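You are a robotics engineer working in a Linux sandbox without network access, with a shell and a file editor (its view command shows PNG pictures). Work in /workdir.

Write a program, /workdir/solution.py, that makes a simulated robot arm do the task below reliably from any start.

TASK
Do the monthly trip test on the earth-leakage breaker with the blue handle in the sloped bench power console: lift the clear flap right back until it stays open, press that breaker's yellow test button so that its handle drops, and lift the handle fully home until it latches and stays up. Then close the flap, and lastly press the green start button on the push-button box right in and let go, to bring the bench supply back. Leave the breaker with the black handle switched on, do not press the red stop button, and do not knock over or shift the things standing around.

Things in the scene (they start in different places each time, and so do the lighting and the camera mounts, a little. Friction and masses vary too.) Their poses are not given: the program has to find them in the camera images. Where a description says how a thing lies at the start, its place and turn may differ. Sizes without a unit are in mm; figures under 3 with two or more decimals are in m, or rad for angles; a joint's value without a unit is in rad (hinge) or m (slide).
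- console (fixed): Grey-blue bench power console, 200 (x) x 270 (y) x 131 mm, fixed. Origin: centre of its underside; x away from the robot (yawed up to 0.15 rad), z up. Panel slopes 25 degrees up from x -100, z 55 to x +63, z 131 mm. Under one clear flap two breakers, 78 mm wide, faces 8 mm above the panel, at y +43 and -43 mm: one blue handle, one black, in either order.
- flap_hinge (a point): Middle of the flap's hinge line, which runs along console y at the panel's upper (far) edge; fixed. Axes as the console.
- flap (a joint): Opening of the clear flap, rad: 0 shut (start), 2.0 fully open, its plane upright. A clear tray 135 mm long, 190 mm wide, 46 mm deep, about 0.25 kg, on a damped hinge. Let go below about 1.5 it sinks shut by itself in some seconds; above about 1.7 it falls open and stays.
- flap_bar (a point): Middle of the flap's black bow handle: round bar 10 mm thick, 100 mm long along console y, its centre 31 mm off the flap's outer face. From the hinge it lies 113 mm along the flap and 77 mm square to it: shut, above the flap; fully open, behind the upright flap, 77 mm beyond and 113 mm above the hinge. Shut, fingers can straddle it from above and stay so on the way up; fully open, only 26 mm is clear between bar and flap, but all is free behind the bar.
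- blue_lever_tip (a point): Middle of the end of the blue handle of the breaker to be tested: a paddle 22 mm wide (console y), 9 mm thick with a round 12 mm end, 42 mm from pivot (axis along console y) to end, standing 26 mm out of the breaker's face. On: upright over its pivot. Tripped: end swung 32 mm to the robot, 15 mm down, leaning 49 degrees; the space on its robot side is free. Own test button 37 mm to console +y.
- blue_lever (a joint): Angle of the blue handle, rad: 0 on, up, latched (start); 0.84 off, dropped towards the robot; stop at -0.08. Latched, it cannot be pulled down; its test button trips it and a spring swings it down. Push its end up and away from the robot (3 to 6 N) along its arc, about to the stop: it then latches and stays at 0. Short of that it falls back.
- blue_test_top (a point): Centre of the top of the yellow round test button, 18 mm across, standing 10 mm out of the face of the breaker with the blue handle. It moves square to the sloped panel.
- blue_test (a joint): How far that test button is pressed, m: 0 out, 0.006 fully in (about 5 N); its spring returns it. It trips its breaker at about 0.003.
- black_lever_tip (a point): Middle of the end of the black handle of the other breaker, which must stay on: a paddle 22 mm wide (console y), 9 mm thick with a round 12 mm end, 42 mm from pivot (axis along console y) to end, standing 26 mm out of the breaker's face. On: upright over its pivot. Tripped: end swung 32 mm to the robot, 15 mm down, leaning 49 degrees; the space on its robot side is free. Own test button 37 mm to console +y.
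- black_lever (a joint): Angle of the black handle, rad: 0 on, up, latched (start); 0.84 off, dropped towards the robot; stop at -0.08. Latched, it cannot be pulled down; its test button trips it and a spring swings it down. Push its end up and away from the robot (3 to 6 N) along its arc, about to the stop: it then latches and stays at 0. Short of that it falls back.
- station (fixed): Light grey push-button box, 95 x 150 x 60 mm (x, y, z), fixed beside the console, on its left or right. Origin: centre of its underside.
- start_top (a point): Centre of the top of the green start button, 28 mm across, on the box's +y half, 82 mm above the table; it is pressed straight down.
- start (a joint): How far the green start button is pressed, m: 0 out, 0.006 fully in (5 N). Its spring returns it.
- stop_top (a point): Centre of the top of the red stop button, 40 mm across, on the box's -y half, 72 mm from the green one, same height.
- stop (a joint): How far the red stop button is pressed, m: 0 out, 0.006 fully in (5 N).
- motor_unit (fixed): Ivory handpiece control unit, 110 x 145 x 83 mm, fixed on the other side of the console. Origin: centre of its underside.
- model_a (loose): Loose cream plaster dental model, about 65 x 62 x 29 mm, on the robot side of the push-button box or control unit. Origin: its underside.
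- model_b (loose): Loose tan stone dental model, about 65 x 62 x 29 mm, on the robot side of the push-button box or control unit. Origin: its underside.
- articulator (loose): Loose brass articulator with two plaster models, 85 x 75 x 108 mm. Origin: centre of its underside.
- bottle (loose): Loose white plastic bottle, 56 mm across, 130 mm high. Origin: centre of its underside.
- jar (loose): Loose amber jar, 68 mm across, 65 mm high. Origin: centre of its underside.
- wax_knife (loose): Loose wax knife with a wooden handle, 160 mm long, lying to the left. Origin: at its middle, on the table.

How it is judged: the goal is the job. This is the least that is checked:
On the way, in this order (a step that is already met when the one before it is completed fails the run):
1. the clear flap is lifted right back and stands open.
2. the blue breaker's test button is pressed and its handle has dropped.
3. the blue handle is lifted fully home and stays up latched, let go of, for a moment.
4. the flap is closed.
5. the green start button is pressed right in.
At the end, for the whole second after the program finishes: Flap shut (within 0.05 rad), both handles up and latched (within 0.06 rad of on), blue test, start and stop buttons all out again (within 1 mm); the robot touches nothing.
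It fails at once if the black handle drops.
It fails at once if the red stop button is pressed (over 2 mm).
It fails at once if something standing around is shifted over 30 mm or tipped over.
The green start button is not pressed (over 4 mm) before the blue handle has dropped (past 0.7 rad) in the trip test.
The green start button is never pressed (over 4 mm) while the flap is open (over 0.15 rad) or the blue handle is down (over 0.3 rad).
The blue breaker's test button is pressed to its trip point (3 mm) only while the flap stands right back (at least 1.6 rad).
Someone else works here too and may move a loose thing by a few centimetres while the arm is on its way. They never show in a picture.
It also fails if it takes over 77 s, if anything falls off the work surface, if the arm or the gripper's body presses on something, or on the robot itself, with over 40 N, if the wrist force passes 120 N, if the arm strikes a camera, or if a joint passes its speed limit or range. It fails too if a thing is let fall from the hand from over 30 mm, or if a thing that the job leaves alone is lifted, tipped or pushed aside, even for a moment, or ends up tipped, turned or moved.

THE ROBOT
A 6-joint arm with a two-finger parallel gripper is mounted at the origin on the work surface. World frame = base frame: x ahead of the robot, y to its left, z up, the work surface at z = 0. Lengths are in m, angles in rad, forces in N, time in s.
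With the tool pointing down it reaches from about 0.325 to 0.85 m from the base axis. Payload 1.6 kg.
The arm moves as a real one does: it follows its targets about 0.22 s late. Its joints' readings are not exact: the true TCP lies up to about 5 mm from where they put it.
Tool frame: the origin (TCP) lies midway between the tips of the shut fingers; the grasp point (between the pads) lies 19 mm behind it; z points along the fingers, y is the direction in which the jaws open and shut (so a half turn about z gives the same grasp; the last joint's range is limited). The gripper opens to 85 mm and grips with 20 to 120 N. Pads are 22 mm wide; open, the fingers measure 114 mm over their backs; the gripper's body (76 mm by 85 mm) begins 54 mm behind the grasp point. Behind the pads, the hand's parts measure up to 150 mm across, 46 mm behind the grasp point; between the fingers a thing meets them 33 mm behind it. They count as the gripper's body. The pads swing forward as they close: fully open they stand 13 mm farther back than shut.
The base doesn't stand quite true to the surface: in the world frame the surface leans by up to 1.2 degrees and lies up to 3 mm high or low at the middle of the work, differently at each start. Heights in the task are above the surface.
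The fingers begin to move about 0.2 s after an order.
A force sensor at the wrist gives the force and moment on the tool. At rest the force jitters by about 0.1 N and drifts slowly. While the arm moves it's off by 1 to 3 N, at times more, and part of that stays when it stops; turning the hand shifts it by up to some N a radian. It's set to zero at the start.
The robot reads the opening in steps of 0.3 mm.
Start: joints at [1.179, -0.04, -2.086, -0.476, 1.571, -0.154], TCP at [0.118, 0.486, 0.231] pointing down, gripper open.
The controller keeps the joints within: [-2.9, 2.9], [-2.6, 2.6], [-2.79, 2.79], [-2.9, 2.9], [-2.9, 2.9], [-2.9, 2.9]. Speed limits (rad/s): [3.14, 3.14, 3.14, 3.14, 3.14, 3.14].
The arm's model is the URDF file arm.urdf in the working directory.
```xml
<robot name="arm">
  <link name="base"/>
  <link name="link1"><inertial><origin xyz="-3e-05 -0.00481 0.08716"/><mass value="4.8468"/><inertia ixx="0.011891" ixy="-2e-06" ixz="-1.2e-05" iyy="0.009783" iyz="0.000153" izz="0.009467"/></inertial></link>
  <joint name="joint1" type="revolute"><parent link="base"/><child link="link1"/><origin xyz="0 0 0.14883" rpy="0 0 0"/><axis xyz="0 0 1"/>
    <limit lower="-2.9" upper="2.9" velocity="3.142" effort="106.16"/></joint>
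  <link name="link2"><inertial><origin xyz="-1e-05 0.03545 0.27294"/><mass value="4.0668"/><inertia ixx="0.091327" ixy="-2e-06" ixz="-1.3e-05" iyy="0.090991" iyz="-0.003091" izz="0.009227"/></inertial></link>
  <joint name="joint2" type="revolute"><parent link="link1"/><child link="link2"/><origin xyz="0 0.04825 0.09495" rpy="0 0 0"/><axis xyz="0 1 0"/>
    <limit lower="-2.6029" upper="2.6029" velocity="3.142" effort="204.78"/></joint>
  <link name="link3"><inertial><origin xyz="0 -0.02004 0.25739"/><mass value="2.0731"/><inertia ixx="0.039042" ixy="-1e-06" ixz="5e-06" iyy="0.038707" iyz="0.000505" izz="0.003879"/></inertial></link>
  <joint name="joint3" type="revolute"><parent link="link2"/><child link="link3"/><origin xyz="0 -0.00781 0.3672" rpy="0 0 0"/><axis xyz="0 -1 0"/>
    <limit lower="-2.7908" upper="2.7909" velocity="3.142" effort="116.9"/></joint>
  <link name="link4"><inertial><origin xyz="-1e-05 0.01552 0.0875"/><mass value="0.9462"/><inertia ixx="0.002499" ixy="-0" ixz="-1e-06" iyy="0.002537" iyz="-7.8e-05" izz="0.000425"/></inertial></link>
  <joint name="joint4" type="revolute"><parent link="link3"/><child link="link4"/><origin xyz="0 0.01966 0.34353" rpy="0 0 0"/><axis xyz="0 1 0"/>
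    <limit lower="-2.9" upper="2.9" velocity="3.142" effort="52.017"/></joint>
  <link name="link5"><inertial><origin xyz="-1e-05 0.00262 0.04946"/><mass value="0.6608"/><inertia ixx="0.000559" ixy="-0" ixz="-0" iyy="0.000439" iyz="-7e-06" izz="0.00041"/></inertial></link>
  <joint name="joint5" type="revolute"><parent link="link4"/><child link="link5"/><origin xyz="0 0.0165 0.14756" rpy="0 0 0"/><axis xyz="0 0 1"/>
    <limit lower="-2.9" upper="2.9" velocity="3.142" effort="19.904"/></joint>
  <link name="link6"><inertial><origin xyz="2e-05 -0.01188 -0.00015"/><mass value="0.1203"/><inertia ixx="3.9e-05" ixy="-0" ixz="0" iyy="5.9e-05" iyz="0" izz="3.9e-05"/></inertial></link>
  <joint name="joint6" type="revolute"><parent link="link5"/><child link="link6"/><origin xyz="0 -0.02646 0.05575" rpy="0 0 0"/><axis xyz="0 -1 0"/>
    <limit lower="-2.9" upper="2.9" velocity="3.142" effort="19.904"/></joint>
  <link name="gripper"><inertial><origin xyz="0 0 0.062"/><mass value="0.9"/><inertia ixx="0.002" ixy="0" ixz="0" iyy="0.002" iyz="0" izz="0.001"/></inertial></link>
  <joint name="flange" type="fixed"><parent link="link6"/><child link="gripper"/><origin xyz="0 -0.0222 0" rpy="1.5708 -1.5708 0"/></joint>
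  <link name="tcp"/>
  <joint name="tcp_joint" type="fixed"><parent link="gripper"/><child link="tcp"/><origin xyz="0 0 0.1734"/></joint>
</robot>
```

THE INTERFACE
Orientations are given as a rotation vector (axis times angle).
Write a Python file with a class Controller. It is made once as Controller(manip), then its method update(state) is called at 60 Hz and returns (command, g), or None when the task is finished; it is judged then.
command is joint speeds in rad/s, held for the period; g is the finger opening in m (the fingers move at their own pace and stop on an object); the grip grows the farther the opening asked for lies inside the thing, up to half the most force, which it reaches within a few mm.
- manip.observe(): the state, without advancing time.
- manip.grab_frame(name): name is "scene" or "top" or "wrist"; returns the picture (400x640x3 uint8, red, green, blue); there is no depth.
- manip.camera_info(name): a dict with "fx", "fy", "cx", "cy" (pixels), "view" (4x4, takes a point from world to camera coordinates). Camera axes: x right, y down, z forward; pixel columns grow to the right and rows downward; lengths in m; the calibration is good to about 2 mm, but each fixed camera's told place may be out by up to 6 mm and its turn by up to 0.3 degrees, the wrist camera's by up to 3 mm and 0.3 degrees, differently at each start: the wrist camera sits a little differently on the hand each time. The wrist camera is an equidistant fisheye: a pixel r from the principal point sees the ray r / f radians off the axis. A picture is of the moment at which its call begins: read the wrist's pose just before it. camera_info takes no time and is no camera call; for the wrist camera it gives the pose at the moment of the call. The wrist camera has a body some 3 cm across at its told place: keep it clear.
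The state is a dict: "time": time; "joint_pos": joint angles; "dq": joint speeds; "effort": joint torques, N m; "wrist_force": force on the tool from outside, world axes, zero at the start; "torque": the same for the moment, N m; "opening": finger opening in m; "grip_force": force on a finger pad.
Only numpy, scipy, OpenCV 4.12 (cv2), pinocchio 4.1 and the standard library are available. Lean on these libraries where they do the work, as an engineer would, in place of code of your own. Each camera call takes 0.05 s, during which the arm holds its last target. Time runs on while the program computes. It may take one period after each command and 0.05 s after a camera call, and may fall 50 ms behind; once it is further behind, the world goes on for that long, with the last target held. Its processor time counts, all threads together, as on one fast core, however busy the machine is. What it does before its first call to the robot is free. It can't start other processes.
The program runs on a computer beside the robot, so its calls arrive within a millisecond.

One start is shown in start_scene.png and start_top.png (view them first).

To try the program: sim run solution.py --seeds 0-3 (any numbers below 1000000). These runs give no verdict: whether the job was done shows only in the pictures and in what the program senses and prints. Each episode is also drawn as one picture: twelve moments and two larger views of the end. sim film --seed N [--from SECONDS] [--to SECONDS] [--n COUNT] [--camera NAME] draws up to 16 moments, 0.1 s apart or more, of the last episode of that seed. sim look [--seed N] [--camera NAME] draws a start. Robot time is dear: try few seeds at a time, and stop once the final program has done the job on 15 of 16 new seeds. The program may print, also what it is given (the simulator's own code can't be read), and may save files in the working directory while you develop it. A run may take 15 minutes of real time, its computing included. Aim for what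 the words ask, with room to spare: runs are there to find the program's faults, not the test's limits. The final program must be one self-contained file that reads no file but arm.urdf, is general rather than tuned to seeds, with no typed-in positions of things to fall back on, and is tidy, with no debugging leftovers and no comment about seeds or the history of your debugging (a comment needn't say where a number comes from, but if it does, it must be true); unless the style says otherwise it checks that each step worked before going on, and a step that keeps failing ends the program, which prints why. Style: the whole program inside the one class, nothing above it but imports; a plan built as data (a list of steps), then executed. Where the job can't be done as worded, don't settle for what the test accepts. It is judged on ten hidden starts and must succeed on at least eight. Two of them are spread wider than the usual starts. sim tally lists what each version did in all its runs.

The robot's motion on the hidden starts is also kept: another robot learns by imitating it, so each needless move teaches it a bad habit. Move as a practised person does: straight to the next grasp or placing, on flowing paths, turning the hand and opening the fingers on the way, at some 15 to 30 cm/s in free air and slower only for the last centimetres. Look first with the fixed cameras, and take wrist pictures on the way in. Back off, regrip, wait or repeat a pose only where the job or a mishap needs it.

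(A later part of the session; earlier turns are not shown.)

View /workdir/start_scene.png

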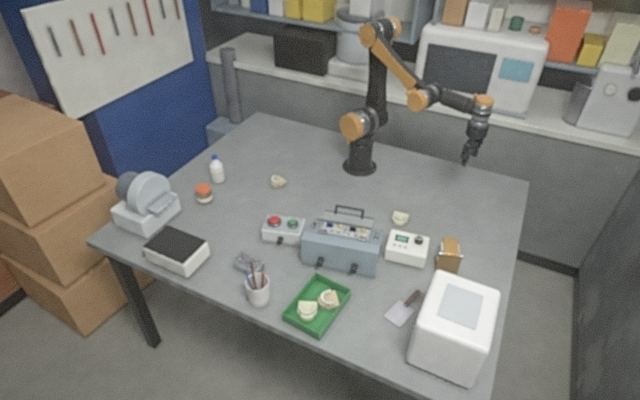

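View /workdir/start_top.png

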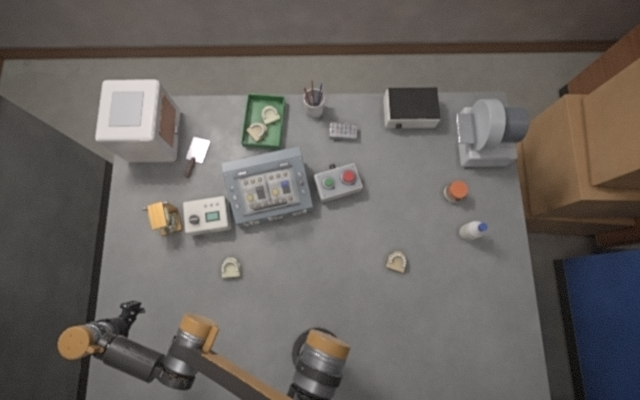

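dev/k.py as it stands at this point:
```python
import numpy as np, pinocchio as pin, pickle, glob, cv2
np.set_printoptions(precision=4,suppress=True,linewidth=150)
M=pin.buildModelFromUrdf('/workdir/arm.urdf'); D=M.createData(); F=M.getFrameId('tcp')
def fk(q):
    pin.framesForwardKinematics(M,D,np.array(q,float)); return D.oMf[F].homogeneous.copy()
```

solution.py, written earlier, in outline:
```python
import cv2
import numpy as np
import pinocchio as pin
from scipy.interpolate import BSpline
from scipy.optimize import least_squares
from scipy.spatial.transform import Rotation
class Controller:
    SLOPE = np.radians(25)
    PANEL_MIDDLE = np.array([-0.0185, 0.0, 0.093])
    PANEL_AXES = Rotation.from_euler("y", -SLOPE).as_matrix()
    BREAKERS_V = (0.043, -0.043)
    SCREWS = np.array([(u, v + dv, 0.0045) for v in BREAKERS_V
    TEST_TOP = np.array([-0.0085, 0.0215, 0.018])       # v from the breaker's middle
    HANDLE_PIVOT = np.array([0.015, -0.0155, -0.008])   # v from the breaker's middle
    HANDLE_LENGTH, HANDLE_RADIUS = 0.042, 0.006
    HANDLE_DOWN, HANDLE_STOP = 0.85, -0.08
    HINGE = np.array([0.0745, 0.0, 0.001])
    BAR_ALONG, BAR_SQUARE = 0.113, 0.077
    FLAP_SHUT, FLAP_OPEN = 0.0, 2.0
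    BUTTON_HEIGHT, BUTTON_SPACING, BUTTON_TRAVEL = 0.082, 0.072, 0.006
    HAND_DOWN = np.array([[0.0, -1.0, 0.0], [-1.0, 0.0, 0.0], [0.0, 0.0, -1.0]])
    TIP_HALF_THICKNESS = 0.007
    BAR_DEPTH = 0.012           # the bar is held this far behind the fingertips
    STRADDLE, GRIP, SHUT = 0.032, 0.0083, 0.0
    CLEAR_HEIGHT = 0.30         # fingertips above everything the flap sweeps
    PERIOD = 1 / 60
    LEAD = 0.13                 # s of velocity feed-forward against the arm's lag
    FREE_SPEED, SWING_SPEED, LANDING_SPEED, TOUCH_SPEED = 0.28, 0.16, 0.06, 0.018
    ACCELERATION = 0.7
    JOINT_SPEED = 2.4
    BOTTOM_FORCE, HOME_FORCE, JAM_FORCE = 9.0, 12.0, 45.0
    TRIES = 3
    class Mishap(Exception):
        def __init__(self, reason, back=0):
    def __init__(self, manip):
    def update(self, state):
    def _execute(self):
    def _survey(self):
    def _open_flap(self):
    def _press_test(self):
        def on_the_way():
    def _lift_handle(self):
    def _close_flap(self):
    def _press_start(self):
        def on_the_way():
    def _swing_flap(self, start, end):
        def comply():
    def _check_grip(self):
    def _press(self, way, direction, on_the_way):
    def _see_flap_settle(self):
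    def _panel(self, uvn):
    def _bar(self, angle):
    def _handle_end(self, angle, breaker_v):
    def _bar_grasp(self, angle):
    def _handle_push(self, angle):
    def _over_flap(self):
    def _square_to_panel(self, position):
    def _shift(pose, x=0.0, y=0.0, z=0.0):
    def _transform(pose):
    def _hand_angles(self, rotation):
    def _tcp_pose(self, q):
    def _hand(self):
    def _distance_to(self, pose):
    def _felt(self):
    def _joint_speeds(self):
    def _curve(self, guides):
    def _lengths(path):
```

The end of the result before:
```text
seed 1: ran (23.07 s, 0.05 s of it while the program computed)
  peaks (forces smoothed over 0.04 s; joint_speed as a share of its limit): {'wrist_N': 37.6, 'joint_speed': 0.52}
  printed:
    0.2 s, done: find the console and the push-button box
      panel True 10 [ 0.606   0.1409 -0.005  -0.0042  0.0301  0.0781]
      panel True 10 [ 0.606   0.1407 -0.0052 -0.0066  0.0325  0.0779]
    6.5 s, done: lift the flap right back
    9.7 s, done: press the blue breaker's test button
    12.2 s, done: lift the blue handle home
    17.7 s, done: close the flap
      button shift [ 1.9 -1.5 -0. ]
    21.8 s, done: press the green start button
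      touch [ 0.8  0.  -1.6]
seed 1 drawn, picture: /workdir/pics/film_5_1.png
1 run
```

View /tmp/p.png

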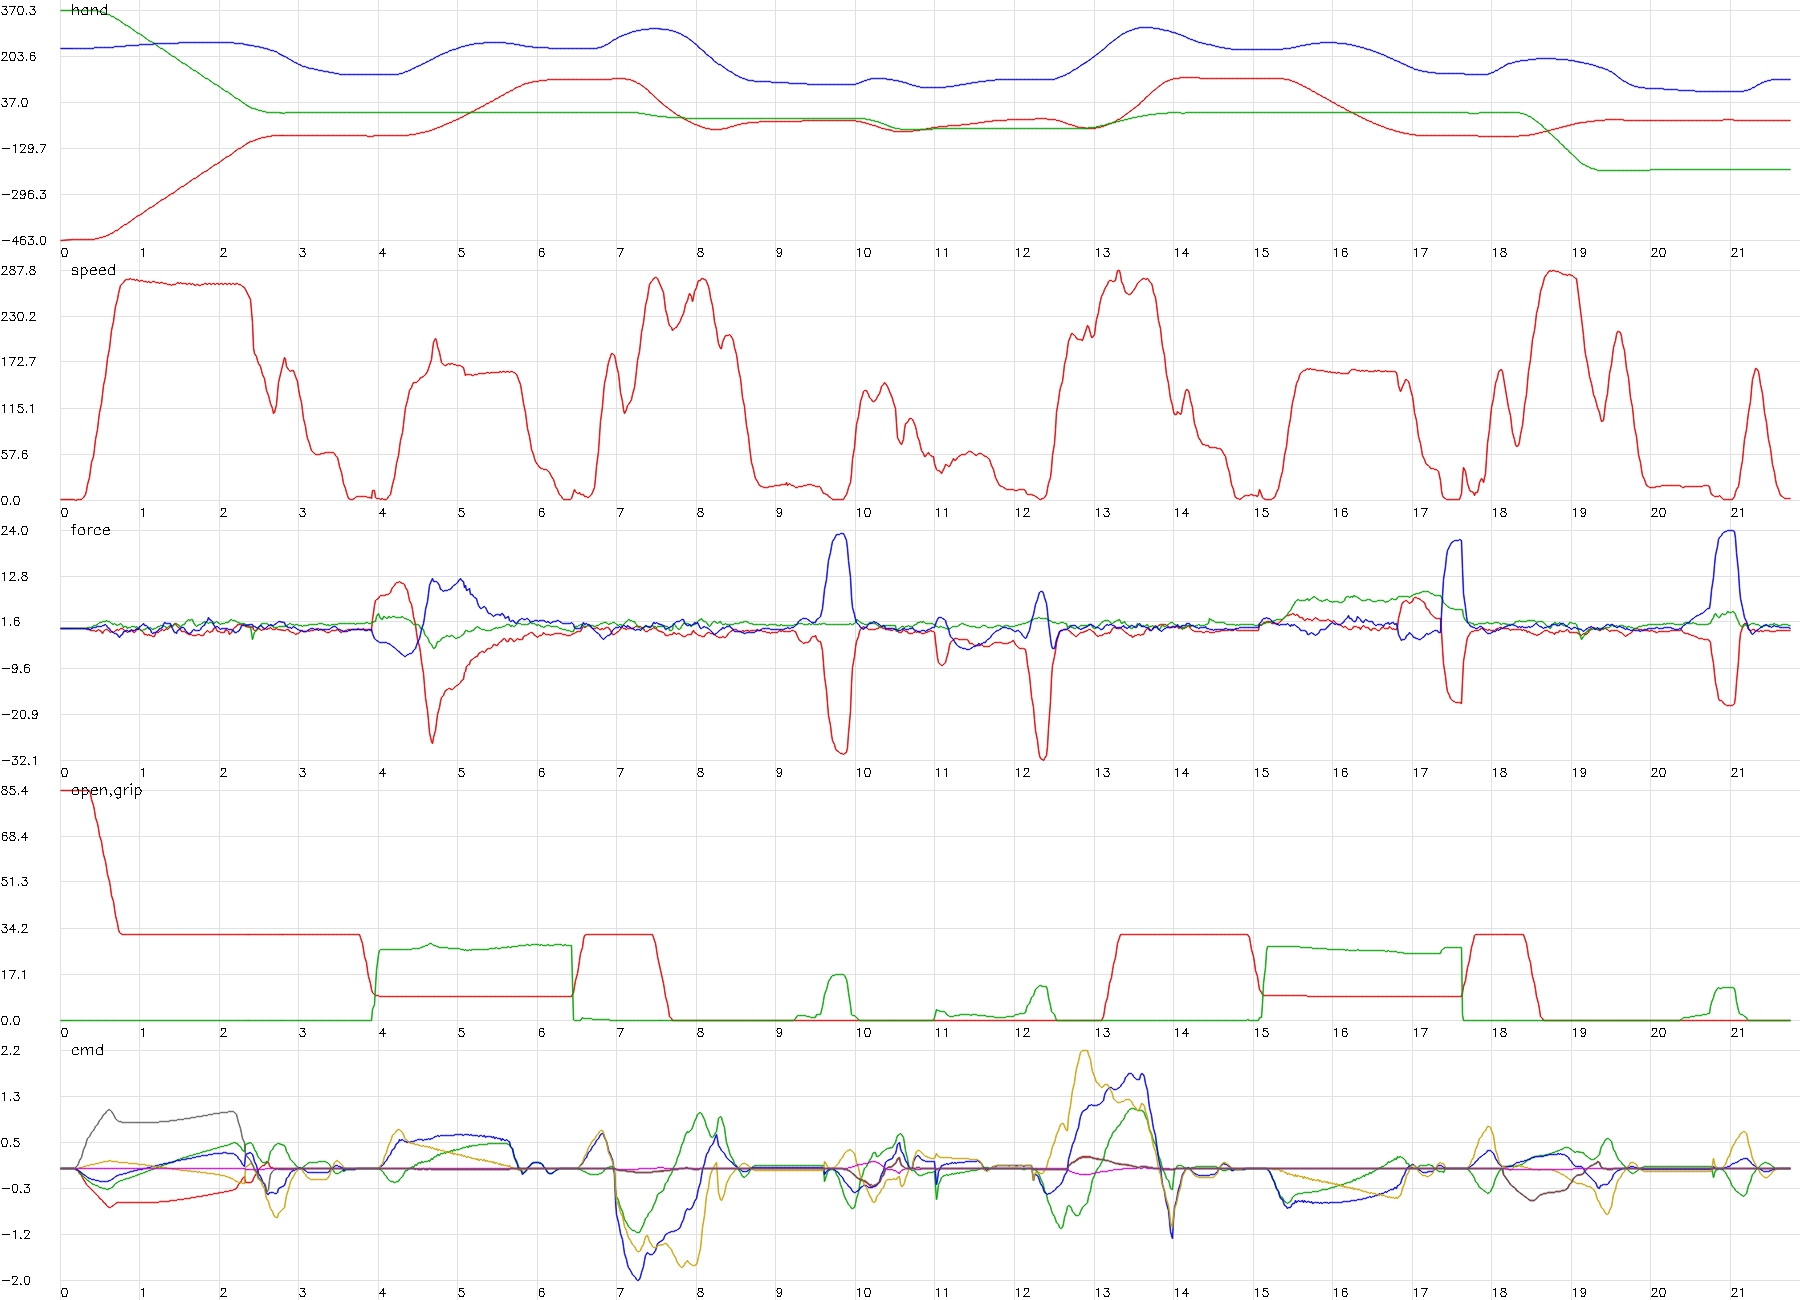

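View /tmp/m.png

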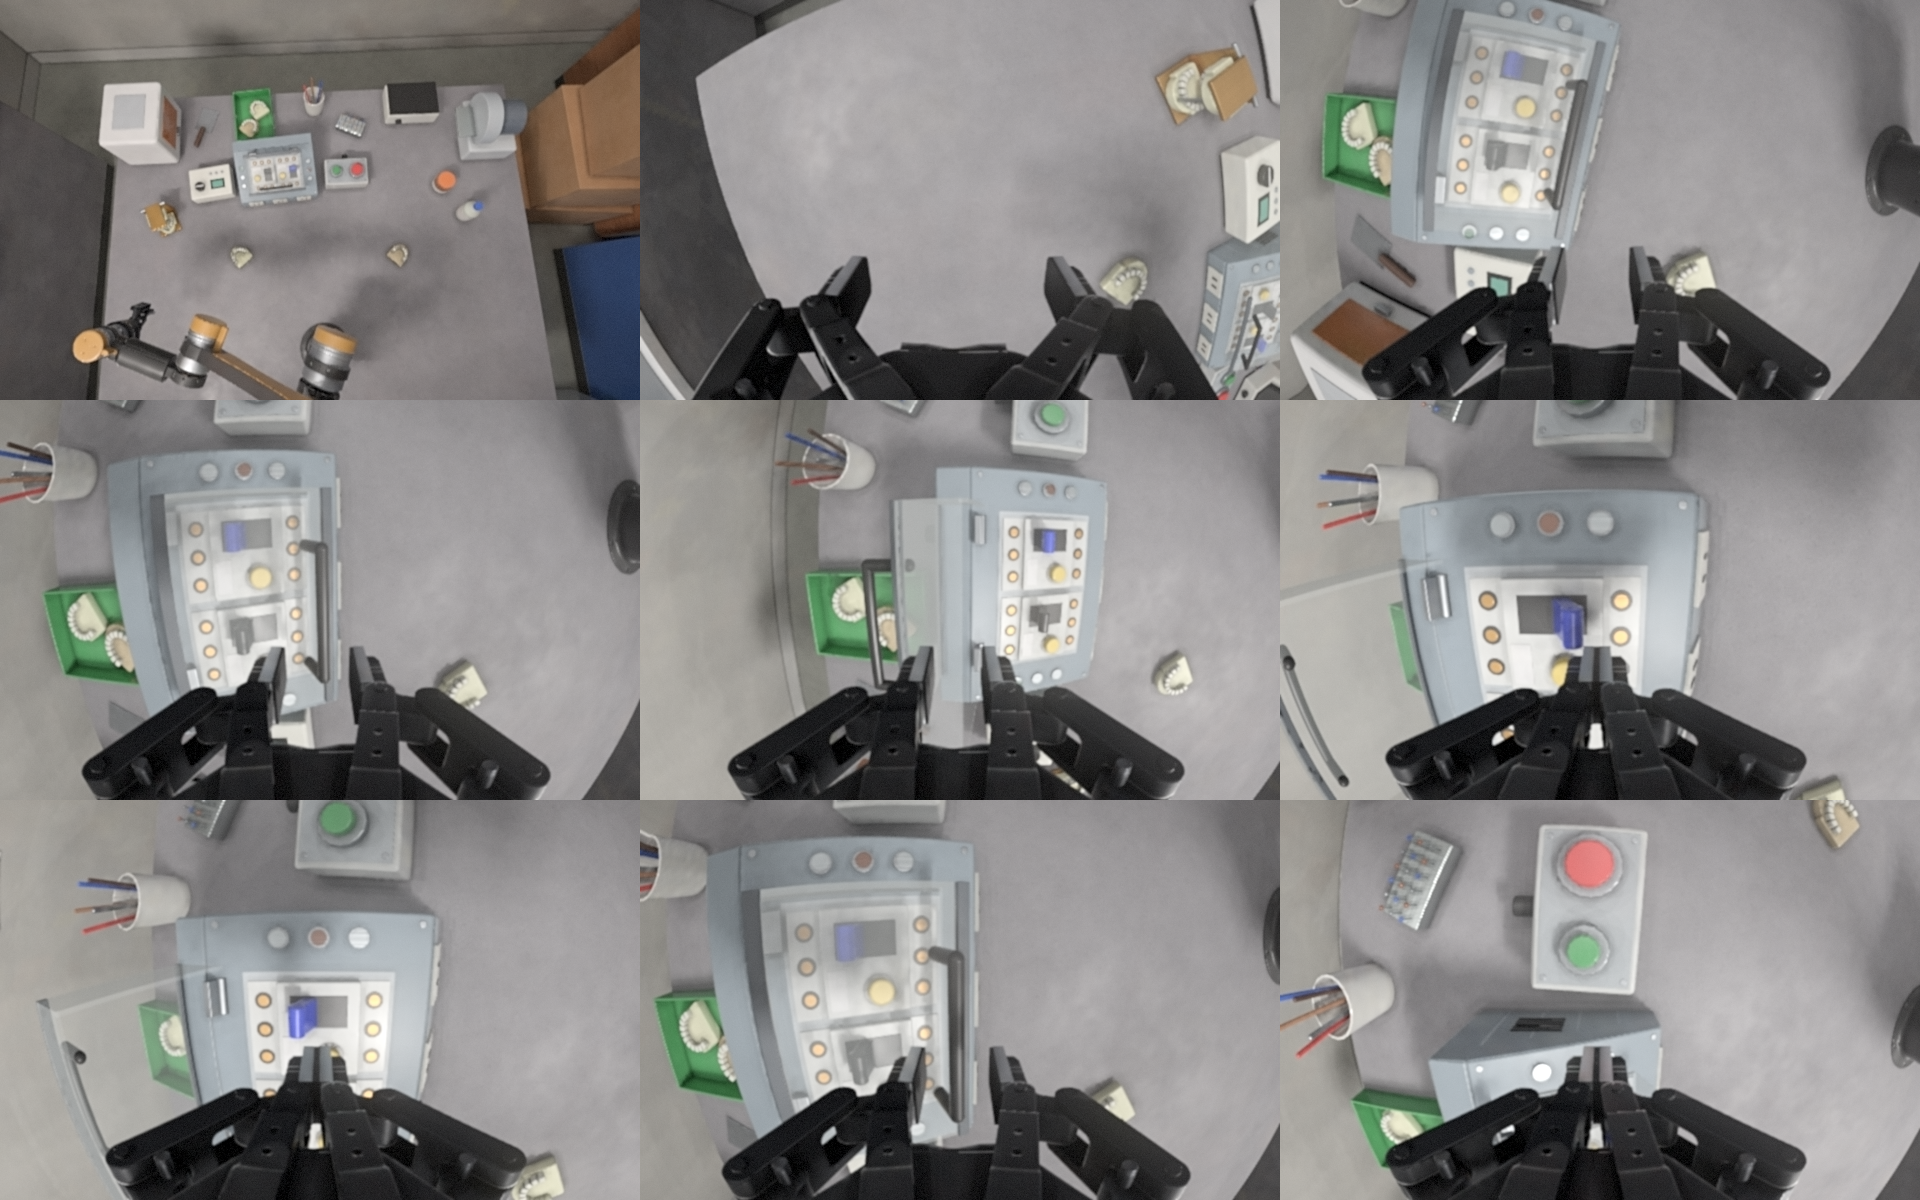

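```bash
cd /workdir; sim film --seed 1 --from 5.5 --to 15 --n 16 --camera wrist; cd dev; python -c "
from k import *
L,S=pickle.load(open(sorted(glob.glob('../data/run_*'))[-1],'rb'))
for i,l in enumerate(L):
    t=l['time']
    if i%3==0 and(3.8<t<5.2 or 9.0<t<10.1 or 10.8<t<12.6 or 16.7<t<17.8 or 20.2<t<21.1): print(round(t,2),round(l['opening']*1000,1),round(l['grip_force'],1),l['felt'].round(1),(l['hand']*1000).round(1),(l['pose'][:3]*1000).round(1))
"
```

View /workdir/pics/film_5_1.png

```text
picture: /workdir/pics/part_0_1.png
3.85 21.3 0.0 [-0.2  1.3 -0.4] [-86.2  -1.  135. ] [-87.1   0.  135.4]
3.9 13.7 0.0 [-0.4  1.3 -0.3] [-86.3  -1.  134.9] [-87.1   0.  135.4]
3.95 9.6 5.6 [ 5.7  1.6 -2.4] [-86.   -1.  135.2] [-87.1   0.  135.4]
4.0 9.0 24.2 [ 7.4  3.6 -3.3] [-86.   -1.  135.2] [-87.    0.  135.4]
4.05 8.7 26.3 [ 8.1  2.2 -3.5] [-86.   -1.  135.2] [-86.9   0.  135.6]
4.1 8.7 26.3 [ 8.2  2.4 -3.6] [-86.   -1.  135.2] [-86.7   0.  136.6]
4.15 8.7 26.3 [ 8.8  2.6 -3.8] [-86.   -1.  135.4] [-86.2   0.  139.1]
4.2 8.7 26.3 [10.5  2.9 -4.6] [-85.9  -1.  136.2] [-85.2   0.  143.4]
4.25 8.7 26.2 [11.1  2.6 -5.6] [-85.6  -1.  138.2] [-83.6   0.  149.2]
4.3 8.7 26.1 [11.   2.8 -6.3] [-85.   -1.1 141.7] [-81.3   0.  156.3]
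4.35 8.7 26.1 [ 9.9  2.4 -6.8] [-83.9  -1.1 146.6] [-78.5   0.  163.7]
4.4 8.7 26.3 [ 6.8  2.  -6.1] [-82.2  -1.1 152.7] [-75.3   0.  171. ]
4.45 8.7 26.5 [ 2.9  1.  -5.5] [-79.9  -1.2 159.5] [-71.6   0.  178.2]
4.5 8.7 26.6 [-2.8  0.9 -3.4] [-77.3  -1.2 166.4] [-67.6   0.  185.1]
4.55 8.7 27.0 [-8.1 -0.1 -0.2] [-74.2  -1.3 173.3] [-63.2   0.  191.8]
4.6 8.7 27.6 [-16.9  -1.8   4.6] [-70.7  -1.3 180.2] [-58.6   0.  198.2]
4.65 8.7 28.3 [-25.2  -3.4  10.4] [-66.7  -1.3 187.2] [-53.7   0.  204.4]
4.7 8.7 27.8 [-26.6  -4.8  11.3] [-61.8  -1.4 194.9] [-48.5   0.  210.4]
4.75 8.7 27.2 [-21.1  -3.3  11.2] [-55.9  -1.5 203. ] [-42.9   0.  216. ]
4.8 8.7 26.8 [-16.9  -2.5   9.4] [-50.1  -1.5 209.9] [-37.    0.  221.2]
4.85 8.7 26.8 [-15.1  -2.    9.3] [-44.3  -1.6 216. ] [-30.7   0.  226.1]
4.9 8.7 26.6 [-14.7  -1.9   9.5] [-38.   -1.6 221.8] [-24.1   0.  230.6]
4.95 8.7 26.6 [-14.6  -2.1  10.5] [-31.5  -1.7 227.2] [-17.4   0.  234.6]
5.0 8.7 26.4 [-13.8  -2.2  11.2] [-24.7  -1.7 232.2] [-10.3   0.  238.3]
5.05 8.7 26.3 [-12.8  -1.7  11.7] [-17.6  -1.8 236.8] [ -3.1   0.  241.6]
5.1 8.7 26.3 [-10.5  -0.6  10.4] [-10.4  -1.8 240.6] [  4.3   0.  244.4]
5.15 8.7 26.2 [-8.8 -0.8  9.7] [ -3.2  -1.8 243.7] [ 11.9   0.  246.7]
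9.05 0.0 0.0 [-0.6  0.8 -0.4] [-33.8 -22.3 107.6] [-33.6 -21.5 105.2]
9.1 0.0 0.0 [-0.7  0.7 -0.3] [-33.5 -22.  106.8] [-33.2 -21.5 104.4]
9.15 0.0 0.0 [-0.8  0.8  0.1] [-33.2 -21.5 106. ] [-32.8 -21.5 103.6]
9.2 0.0 0.0 [-0.6  0.7  0.2] [-32.8 -21.9 105.1] [-32.4 -21.5 102.7]
9.25 -0.0 0.5 [-0.8  0.9  0.6] [-32.4 -21.9 104.3] [-32.  -21.5 101.9]
9.3 -0.0 1.7 [-2.9  1.2  2. ] [-32.1 -21.9 103.6] [-31.7 -21.5 101.1]
9.35 -0.0 1.8 [-3.6  1.   2.4] [-31.7 -21.9 102.9] [-31.3 -21.5 100.3]
9.4 -0.0 1.4 [-3.3  1.   2. ] [-31.3 -21.9 102. ] [-30.9 -21.5  99.5]
9.45 -0.0 0.8 [-2.3  1.1  1.5] [-30.9 -21.9 101.1] [-30.5 -21.5  98.7]
9.5 -0.0 1.0 [-1.9  1.   1.3] [-30.5 -21.9 100.3] [-30.1 -21.5  97.9]
9.55 -0.0 2.0 [-3.2  1.1  2.7] [-30.1 -21.9  99.6] [-29.8 -21.5  97. ]
9.6 0.0 7.3 [-8.5  1.1  7. ] [-29.7 -21.9  99. ] [-29.4 -21.5  96.2]
9.65 0.0 13.0 [-18.3   0.9  14.3] [-29.5 -21.9  98.8] [-29.4 -21.5  96.2]
9.7 0.0 16.1 [-25.7   0.9  20. ] [-29.4 -21.9  98.6] [-29.4 -21.5  96.2]
9.75 0.0 16.8 [-29.1   1.   22.5] [-29.3 -21.9  98.6] [-29.4 -21.5  96.3]
9.8 0.0 16.8 [-30.3   1.   23. ] [-29.3 -21.9  98.6] [-29.7 -21.5  96.9]
9.85 0.0 16.8 [-30.7   1.   23. ] [-29.3 -21.9  98.6] [-30.6 -21.5  98.7]
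9.9 0.0 13.3 [-28.9   1.   19.5] [-29.4 -21.9  98.8] [-32.3 -21.7 102.1]
9.95 -0.0 1.9 [-13.6   1.1   7.9] [-30.1 -21.9  99.5] [-35.  -22.1 106.9]
10.0 -0.0 1.3 [-4.8  1.4  2.3] [-31.3 -21.9 102.1] [-38.7 -23.3 112.5]
10.05 -0.0 0.0 [-0.7  1.6  0.7] [-33.7 -22.5 106.4] [-43.1 -25.3 117.6]
10.85 0.0 0.0 [-1.2  1.6 -0.4] [-62.9 -61.8  89.2] [-57.4 -58.5  88.5]
10.9 0.0 0.0 [-0.9  1.2 -0.6] [-60.4 -61.4  88.4] [-54.9 -58.5  89. ]
10.95 0.0 0.0 [-0.6  1.2 -0. ] [-57.5 -61.   88.7] [-52.5 -58.5  89.8]
11.0 -0.0 0.8 [-1.1  0.8  0.1] [-54.9 -60.7  89.3] [-50.2 -58.5  90.8]
11.05 -0.0 3.5 [-8.4  0.3  2.6] [-53.1 -60.5  89.3] [-49.4 -58.5  93.1]
11.1 -0.0 3.1 [-8.9  0.3  2.3] [-51.4 -60.3  89.7] [-48.5 -58.5  95.5]
11.15 -0.0 2.2 [-7.2 -0.1  1. ] [-50.1 -60.2  91.3] [-47.4 -58.5  97.7]
11.2 -0.0 1.2 [-3.4  0.1 -2. ] [-49.  -60.2  93.2] [-46.3 -58.5  99.9]
11.25 -0.0 1.7 [-2.5  0.5 -3.3] [-47.9 -60.   95.4] [-45.  -58.5 102.1]
11.3 -0.0 1.8 [-2.7  0.7 -4.5] [-46.8 -59.9  97.8] [-43.5 -58.5 104.1]
11.35 -0.0 2.0 [-2.7  1.2 -4.9] [-45.5 -59.8 100.2] [-42.  -58.5 106.1]
11.4 -0.0 2.1 [-2.8  0.7 -5.2] [-44.  -59.7 102.7] [-40.3 -58.5 107.9]
11.45 -0.0 1.8 [-3.8  0.4 -4.8] [-42.3 -59.6 105.2] [-38.6 -58.5 109.7]
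11.5 -0.0 1.9 [-4.2  0.4 -4.4] [-40.5 -59.5 107.5] [-36.7 -58.5 111.4]
11.55 -0.0 1.7 [-4.2  0.2 -3.8] [-38.7 -59.4 109.6] [-34.7 -58.5 112.9]
11.6 -0.0 1.7 [-4.2  0.7 -3.6] [-36.6 -59.3 111.7] [-32.9 -58.5 114.2]
11.65 -0.0 1.5 [-4.3  0.4 -3. ] [-34.5 -59.2 113.5] [-31.7 -58.5 115. ]
11.7 -0.0 1.2 [-4.2  0.3 -2.3] [-32.6 -59.1 115.2] [-30.8 -58.5 115.5]
11.75 -0.0 1.0 [-3.5  0.4 -0.9] [-31.  -58.9 116.5] [-30.  -58.5 115.9]
11.8 -0.0 1.0 [-3.4  0.7 -0.5] [-29.9 -58.8 117.3] [-29.2 -58.5 116.3]
11.85 -0.0 1.0 [-3.6  0.5  0.2] [-29.1 -58.8 117.7] [-28.4 -58.5 116.7]
11.9 -0.0 1.2 [-3.6  0.6  0.2] [-28.4 -58.7 117.9] [-27.6 -58.5 117.1]
11.95 -0.0 1.3 [-3.4  0.5 -0.1] [-27.8 -58.7 118. ] [-26.8 -58.5 117.5]
12.0 -0.0 1.8 [-3.4  0.5 -0.8] [-27.1 -58.8 118.2] [-26.  -58.5 117.9]
12.05 -0.0 2.2 [-4.7  0.9 -0.6] [-26.6 -58.8 118.2] [-25.1 -58.5 118.2]
12.1 -0.0 2.4 [-4.9  1.2 -1.6] [-25.9 -58.8 118.4] [-24.3 -58.5 118.5]
12.15 -0.0 4.2 [-6.7  1.4 -2.3] [-25.3 -58.8 118.4] [-23.5 -58.5 118.9]
12.2 -0.0 7.2 [-14.    1.9   0.6] [-25.  -58.8 118.4] [-22.7 -58.5 119.3]
12.25 -0.0 10.2 [-22.2   2.3   4.6] [-24.7 -58.8 118.3] [-22.4 -58.5 119.4]
12.3 -0.0 12.5 [-29.4   2.6   8. ] [-24.4 -58.8 118.3] [-22.8 -58.5 119.5]
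12.35 -0.0 12.5 [-32.    2.4   9. ] [-24.5 -58.8 118.3] [-24.3 -58.5 119.8]
12.4 -0.0 12.6 [-30.9   2.3   6. ] [-24.5 -58.8 118.5] [-27.2 -58.5 121. ]
12.45 -0.0 5.2 [-17.9   1.9  -2.4] [-25.4 -58.8 118.7] [-31.4 -58.5 123.6]
12.5 -0.0 2.1 [-7.   1.4 -4.8] [-27.2 -58.8 120.2] [-36.4 -58.5 128.1]
12.55 -0.0 0.0 [-1.8  1.1 -1.6] [-30.  -59.  124.2] [-41.7 -58.5 134.6]
16.75 8.7 25.6 [-0.2  7.2  1.5] [-64.4  -1.  193.1] [-73.    0.  178.1]
16.8 8.7 25.3 [-0.3  7.1  1.2] [-68.7  -0.9 186.3] [-76.5   0.  170.9]
16.85 8.7 24.9 [ 4.4  7.7 -2.5] [-72.6  -0.9 180. ] [-79.5   0.  163.6]
16.9 8.7 24.9 [ 6.6  7.7 -2.7] [-75.6  -0.9 173.7] [-81.9   0.  156.9]
16.95 8.7 24.8 [ 6.4  7.8 -1.4] [-78.6  -0.8 166.8] [-83.5   0.  151.6]
17.0 8.7 24.7 [ 6.7  8.  -1.6] [-81.   -0.8 160.2] [-84.4   0.  147.8]
17.05 8.7 24.7 [ 7.6  8.4 -2.4] [-82.7  -0.8 154.7] [-85.    0.  145.4]
17.1 8.7 24.5 [ 7.   8.7 -2.8] [-83.8  -0.7 150.6] [-85.4   0.  143.4]
17.15 8.7 24.6 [ 6.2  9.  -1.9] [-84.4  -0.7 147.7] [-85.7   0.  141.4]
17.2 8.7 24.6 [ 4.5  8.9 -1.4] [-84.8  -0.7 145.4] [-86.1   0.  139.4]
17.25 8.7 24.7 [ 3.1  8.5 -0.7] [-85.2  -0.7 143.4] [-86.4   0.  137.5]
17.3 8.7 24.5 [ 2.3  8.  -0.5] [-85.5  -0.7 141.5] [-86.7   0.  136.1]
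17.35 8.7 24.6 [ 2.3  7.9 -1.1] [-85.8  -0.6 139.8] [-86.8   0.  135.4]
17.4 8.7 26.6 [-8.5  6.3 11.9] [-85.7  -0.7 139.3] [-86.9   0.  135.4]
17.45 8.7 27.0 [-15.4   5.3  19. ] [-85.6  -0.7 139.3] [-86.9   0.  135.4]
17.5 8.7 27.1 [-17.4   4.8  20.9] [-85.6  -0.6 139.3] [-86.9   0.  135.4]
17.55 8.7 27.1 [-18.    4.6  21.4] [-85.6  -0.6 139.3] [-86.9   0.  135.4]
17.6 8.7 27.1 [-18.1   4.6  21.5] [-85.6  -0.6 139.3] [-86.9   0.  135.4]
17.65 12.3 0.0 [-8.   2.9  8.6] [-85.8  -1.3 138.6] [-86.9   0.  135.4]
17.7 19.7 0.0 [-2.2  1.5  1.5] [-86.   -2.6 137.8] [-86.9   0.  135.4]
17.75 27.0 0.0 [-0.8  1.3  0.4] [-86.   -3.1 137.5] [-86.9   0.  135.9]
20.25 0.0 0.0 [-0.6  1.2  0.1] [ -28.9 -208.7   82.3] [ -29.4 -207.4   79.8]
20.3 0.0 0.0 [-0.6  1.  -0.2] [ -28.9 -208.6   81.3] [ -29.4 -207.4   78.9]
20.35 0.0 0.0 [-0.5  0.9 -0.2] [ -29.  -208.6   80.4] [ -29.4 -207.4   78. ]
20.4 0.0 0.7 [-0.7  0.9  0.4] [ -29.  -208.6   79.5] [ -29.4 -207.4   77.1]
20.45 -0.0 0.9 [-1.2  1.3  1.1] [ -28.9 -208.6   78.8] [ -29.4 -207.4   76.2]
20.5 -0.0 1.2 [-1.6  1.2  1.8] [ -28.9 -208.6   77.9] [ -29.4 -207.4   75.3]
20.55 -0.0 1.4 [-1.9  1.2  2.7] [ -28.9 -208.6   77.1] [ -29.4 -207.4   74.4]
20.6 -0.0 1.7 [-2.4  1.   3.2] [ -28.9 -208.6   76.2] [ -29.4 -207.4   73.5]
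20.65 -0.0 1.9 [-2.6  1.   3.7] [ -28.9 -208.6   75.3] [ -29.4 -207.4   72.6]
20.7 -0.0 2.2 [-2.7  1.1  4.6] [ -28.9 -208.6   74.4] [ -29.4 -207.4   71.7]
20.75 0.0 5.0 [-3.6  1.3  6.5] [ -28.8 -208.6   73.6] [ -29.4 -207.4   70.8]
20.8 0.0 9.8 [-10.9   3.3  15.2] [ -28.5 -208.6   73.4] [ -29.4 -207.4   70.5]
20.85 0.0 12.0 [-17.2   2.6  21.6] [ -28.4 -208.5   73.3] [ -29.4 -207.4   70.5]
20.9 0.0 12.0 [-17.8   3.7  23. ] [ -28.2 -208.6   73.3] [ -29.4 -207.4   70.5]
20.95 0.0 12.1 [-18.8   3.7  23.6] [ -28.2 -208.6   73.3] [ -29.4 -207.4   71. ]
21.0 0.0 12.0 [-18.9   3.8  23.9] [ -28.2 -208.6   73.3] [ -29.4 -207.4   72.5]
21.05 0.0 11.6 [-18.4   3.9  23.5] [ -28.2 -208.6   73.3] [ -29.4 -207.4   75.6]
```

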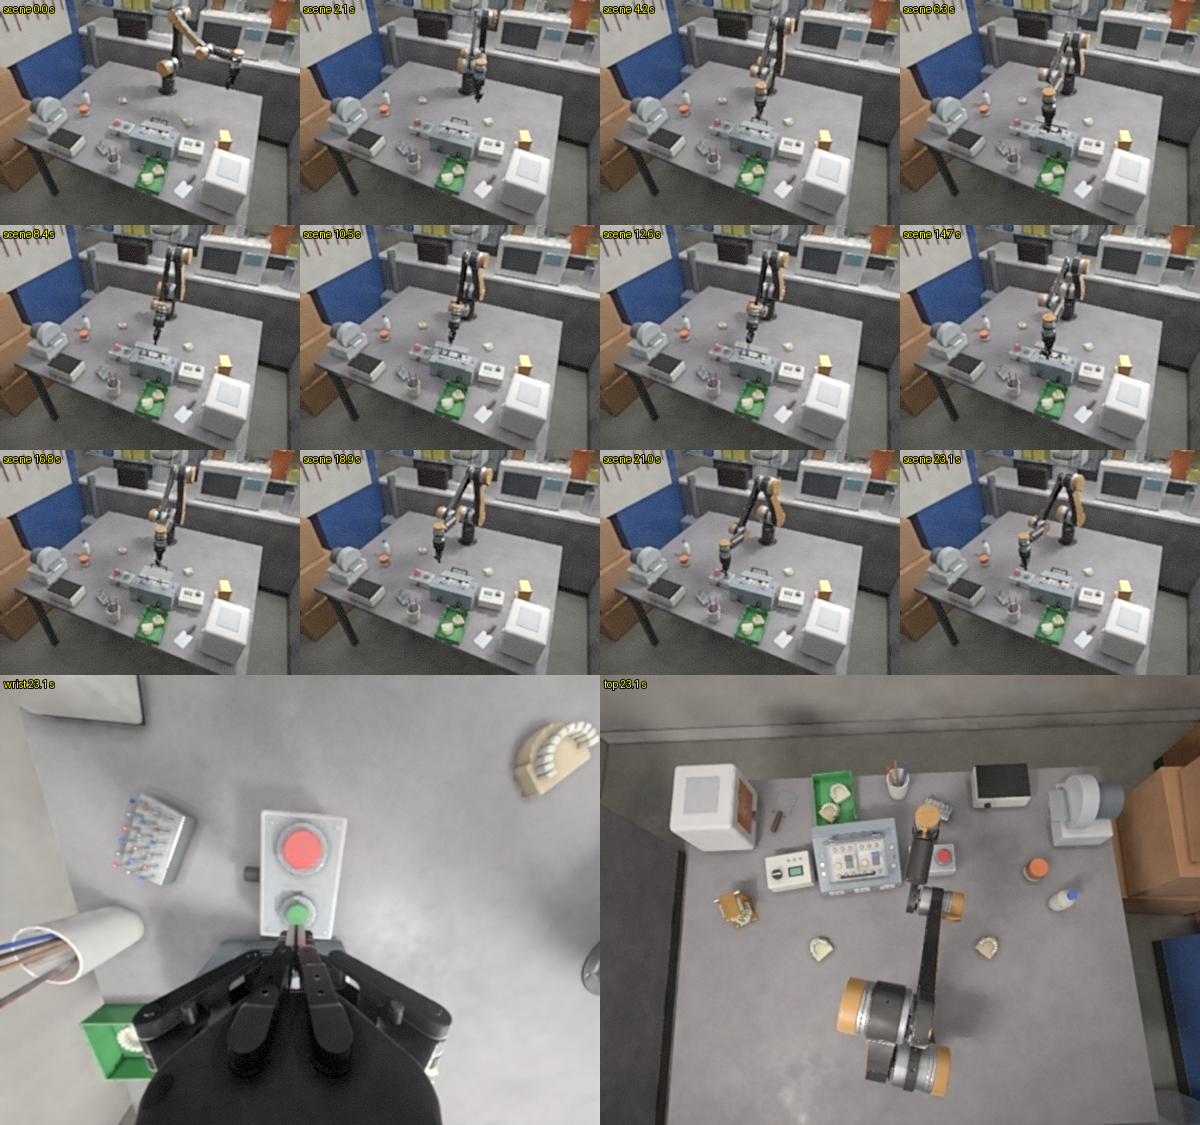

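```bash
cd /workdir/dev; cat > t6.py <<'E'
from k import *
import os,sys; os.chdir('/workdir'); sys.path.insert(0,'.')
from solution import Controller
L,S=pickle.load(open(sorted(glob.glob('data/run_*'))[-1],'rb')); c=Controller(None); out=[]
for i,a in ((2,0),(4,0),(5,.85),(6,0),(7,0)):
    sh=S[i]; c.console=S[4]['console']; e=c._handle_end(a,sh['blue']); p0=c._pixels(sh,c._world(e)).astype(int)-45; p0=np.maximum(p0,0)
    im=cv2.resize(sh['image'][p0[1]:p0[1]+100,p0[0]:p0[0]+90,::-1],None,fx=4,fy=4,interpolation=cv2.INTER_CUBIC)
    for dy in (-.011,.011):
        P=e+np.array([[.006*np.cos(t),dy,.006*np.sin(t)] for t in np.linspace(0,6.3,30)])
        cv2.polylines(im,[((c._pixels(sh,c._world(P))-p0+.5)*4).astype(np.int32)],0,(0,0,255))
    P=c._panel(c.SCREWS)
    for p in (c._pixels(sh,c._world(P))-p0+.5)*4: cv2.circle(im,tuple(p.astype(int).tolist()),2,(0,0,255),-1)
    out.append(im)
cv2.imwrite('/tmp/m.png',np.hstack(out))
E
python t6.py
```

View /tmp/m.png

View /workdir/pics/part_0_1.png

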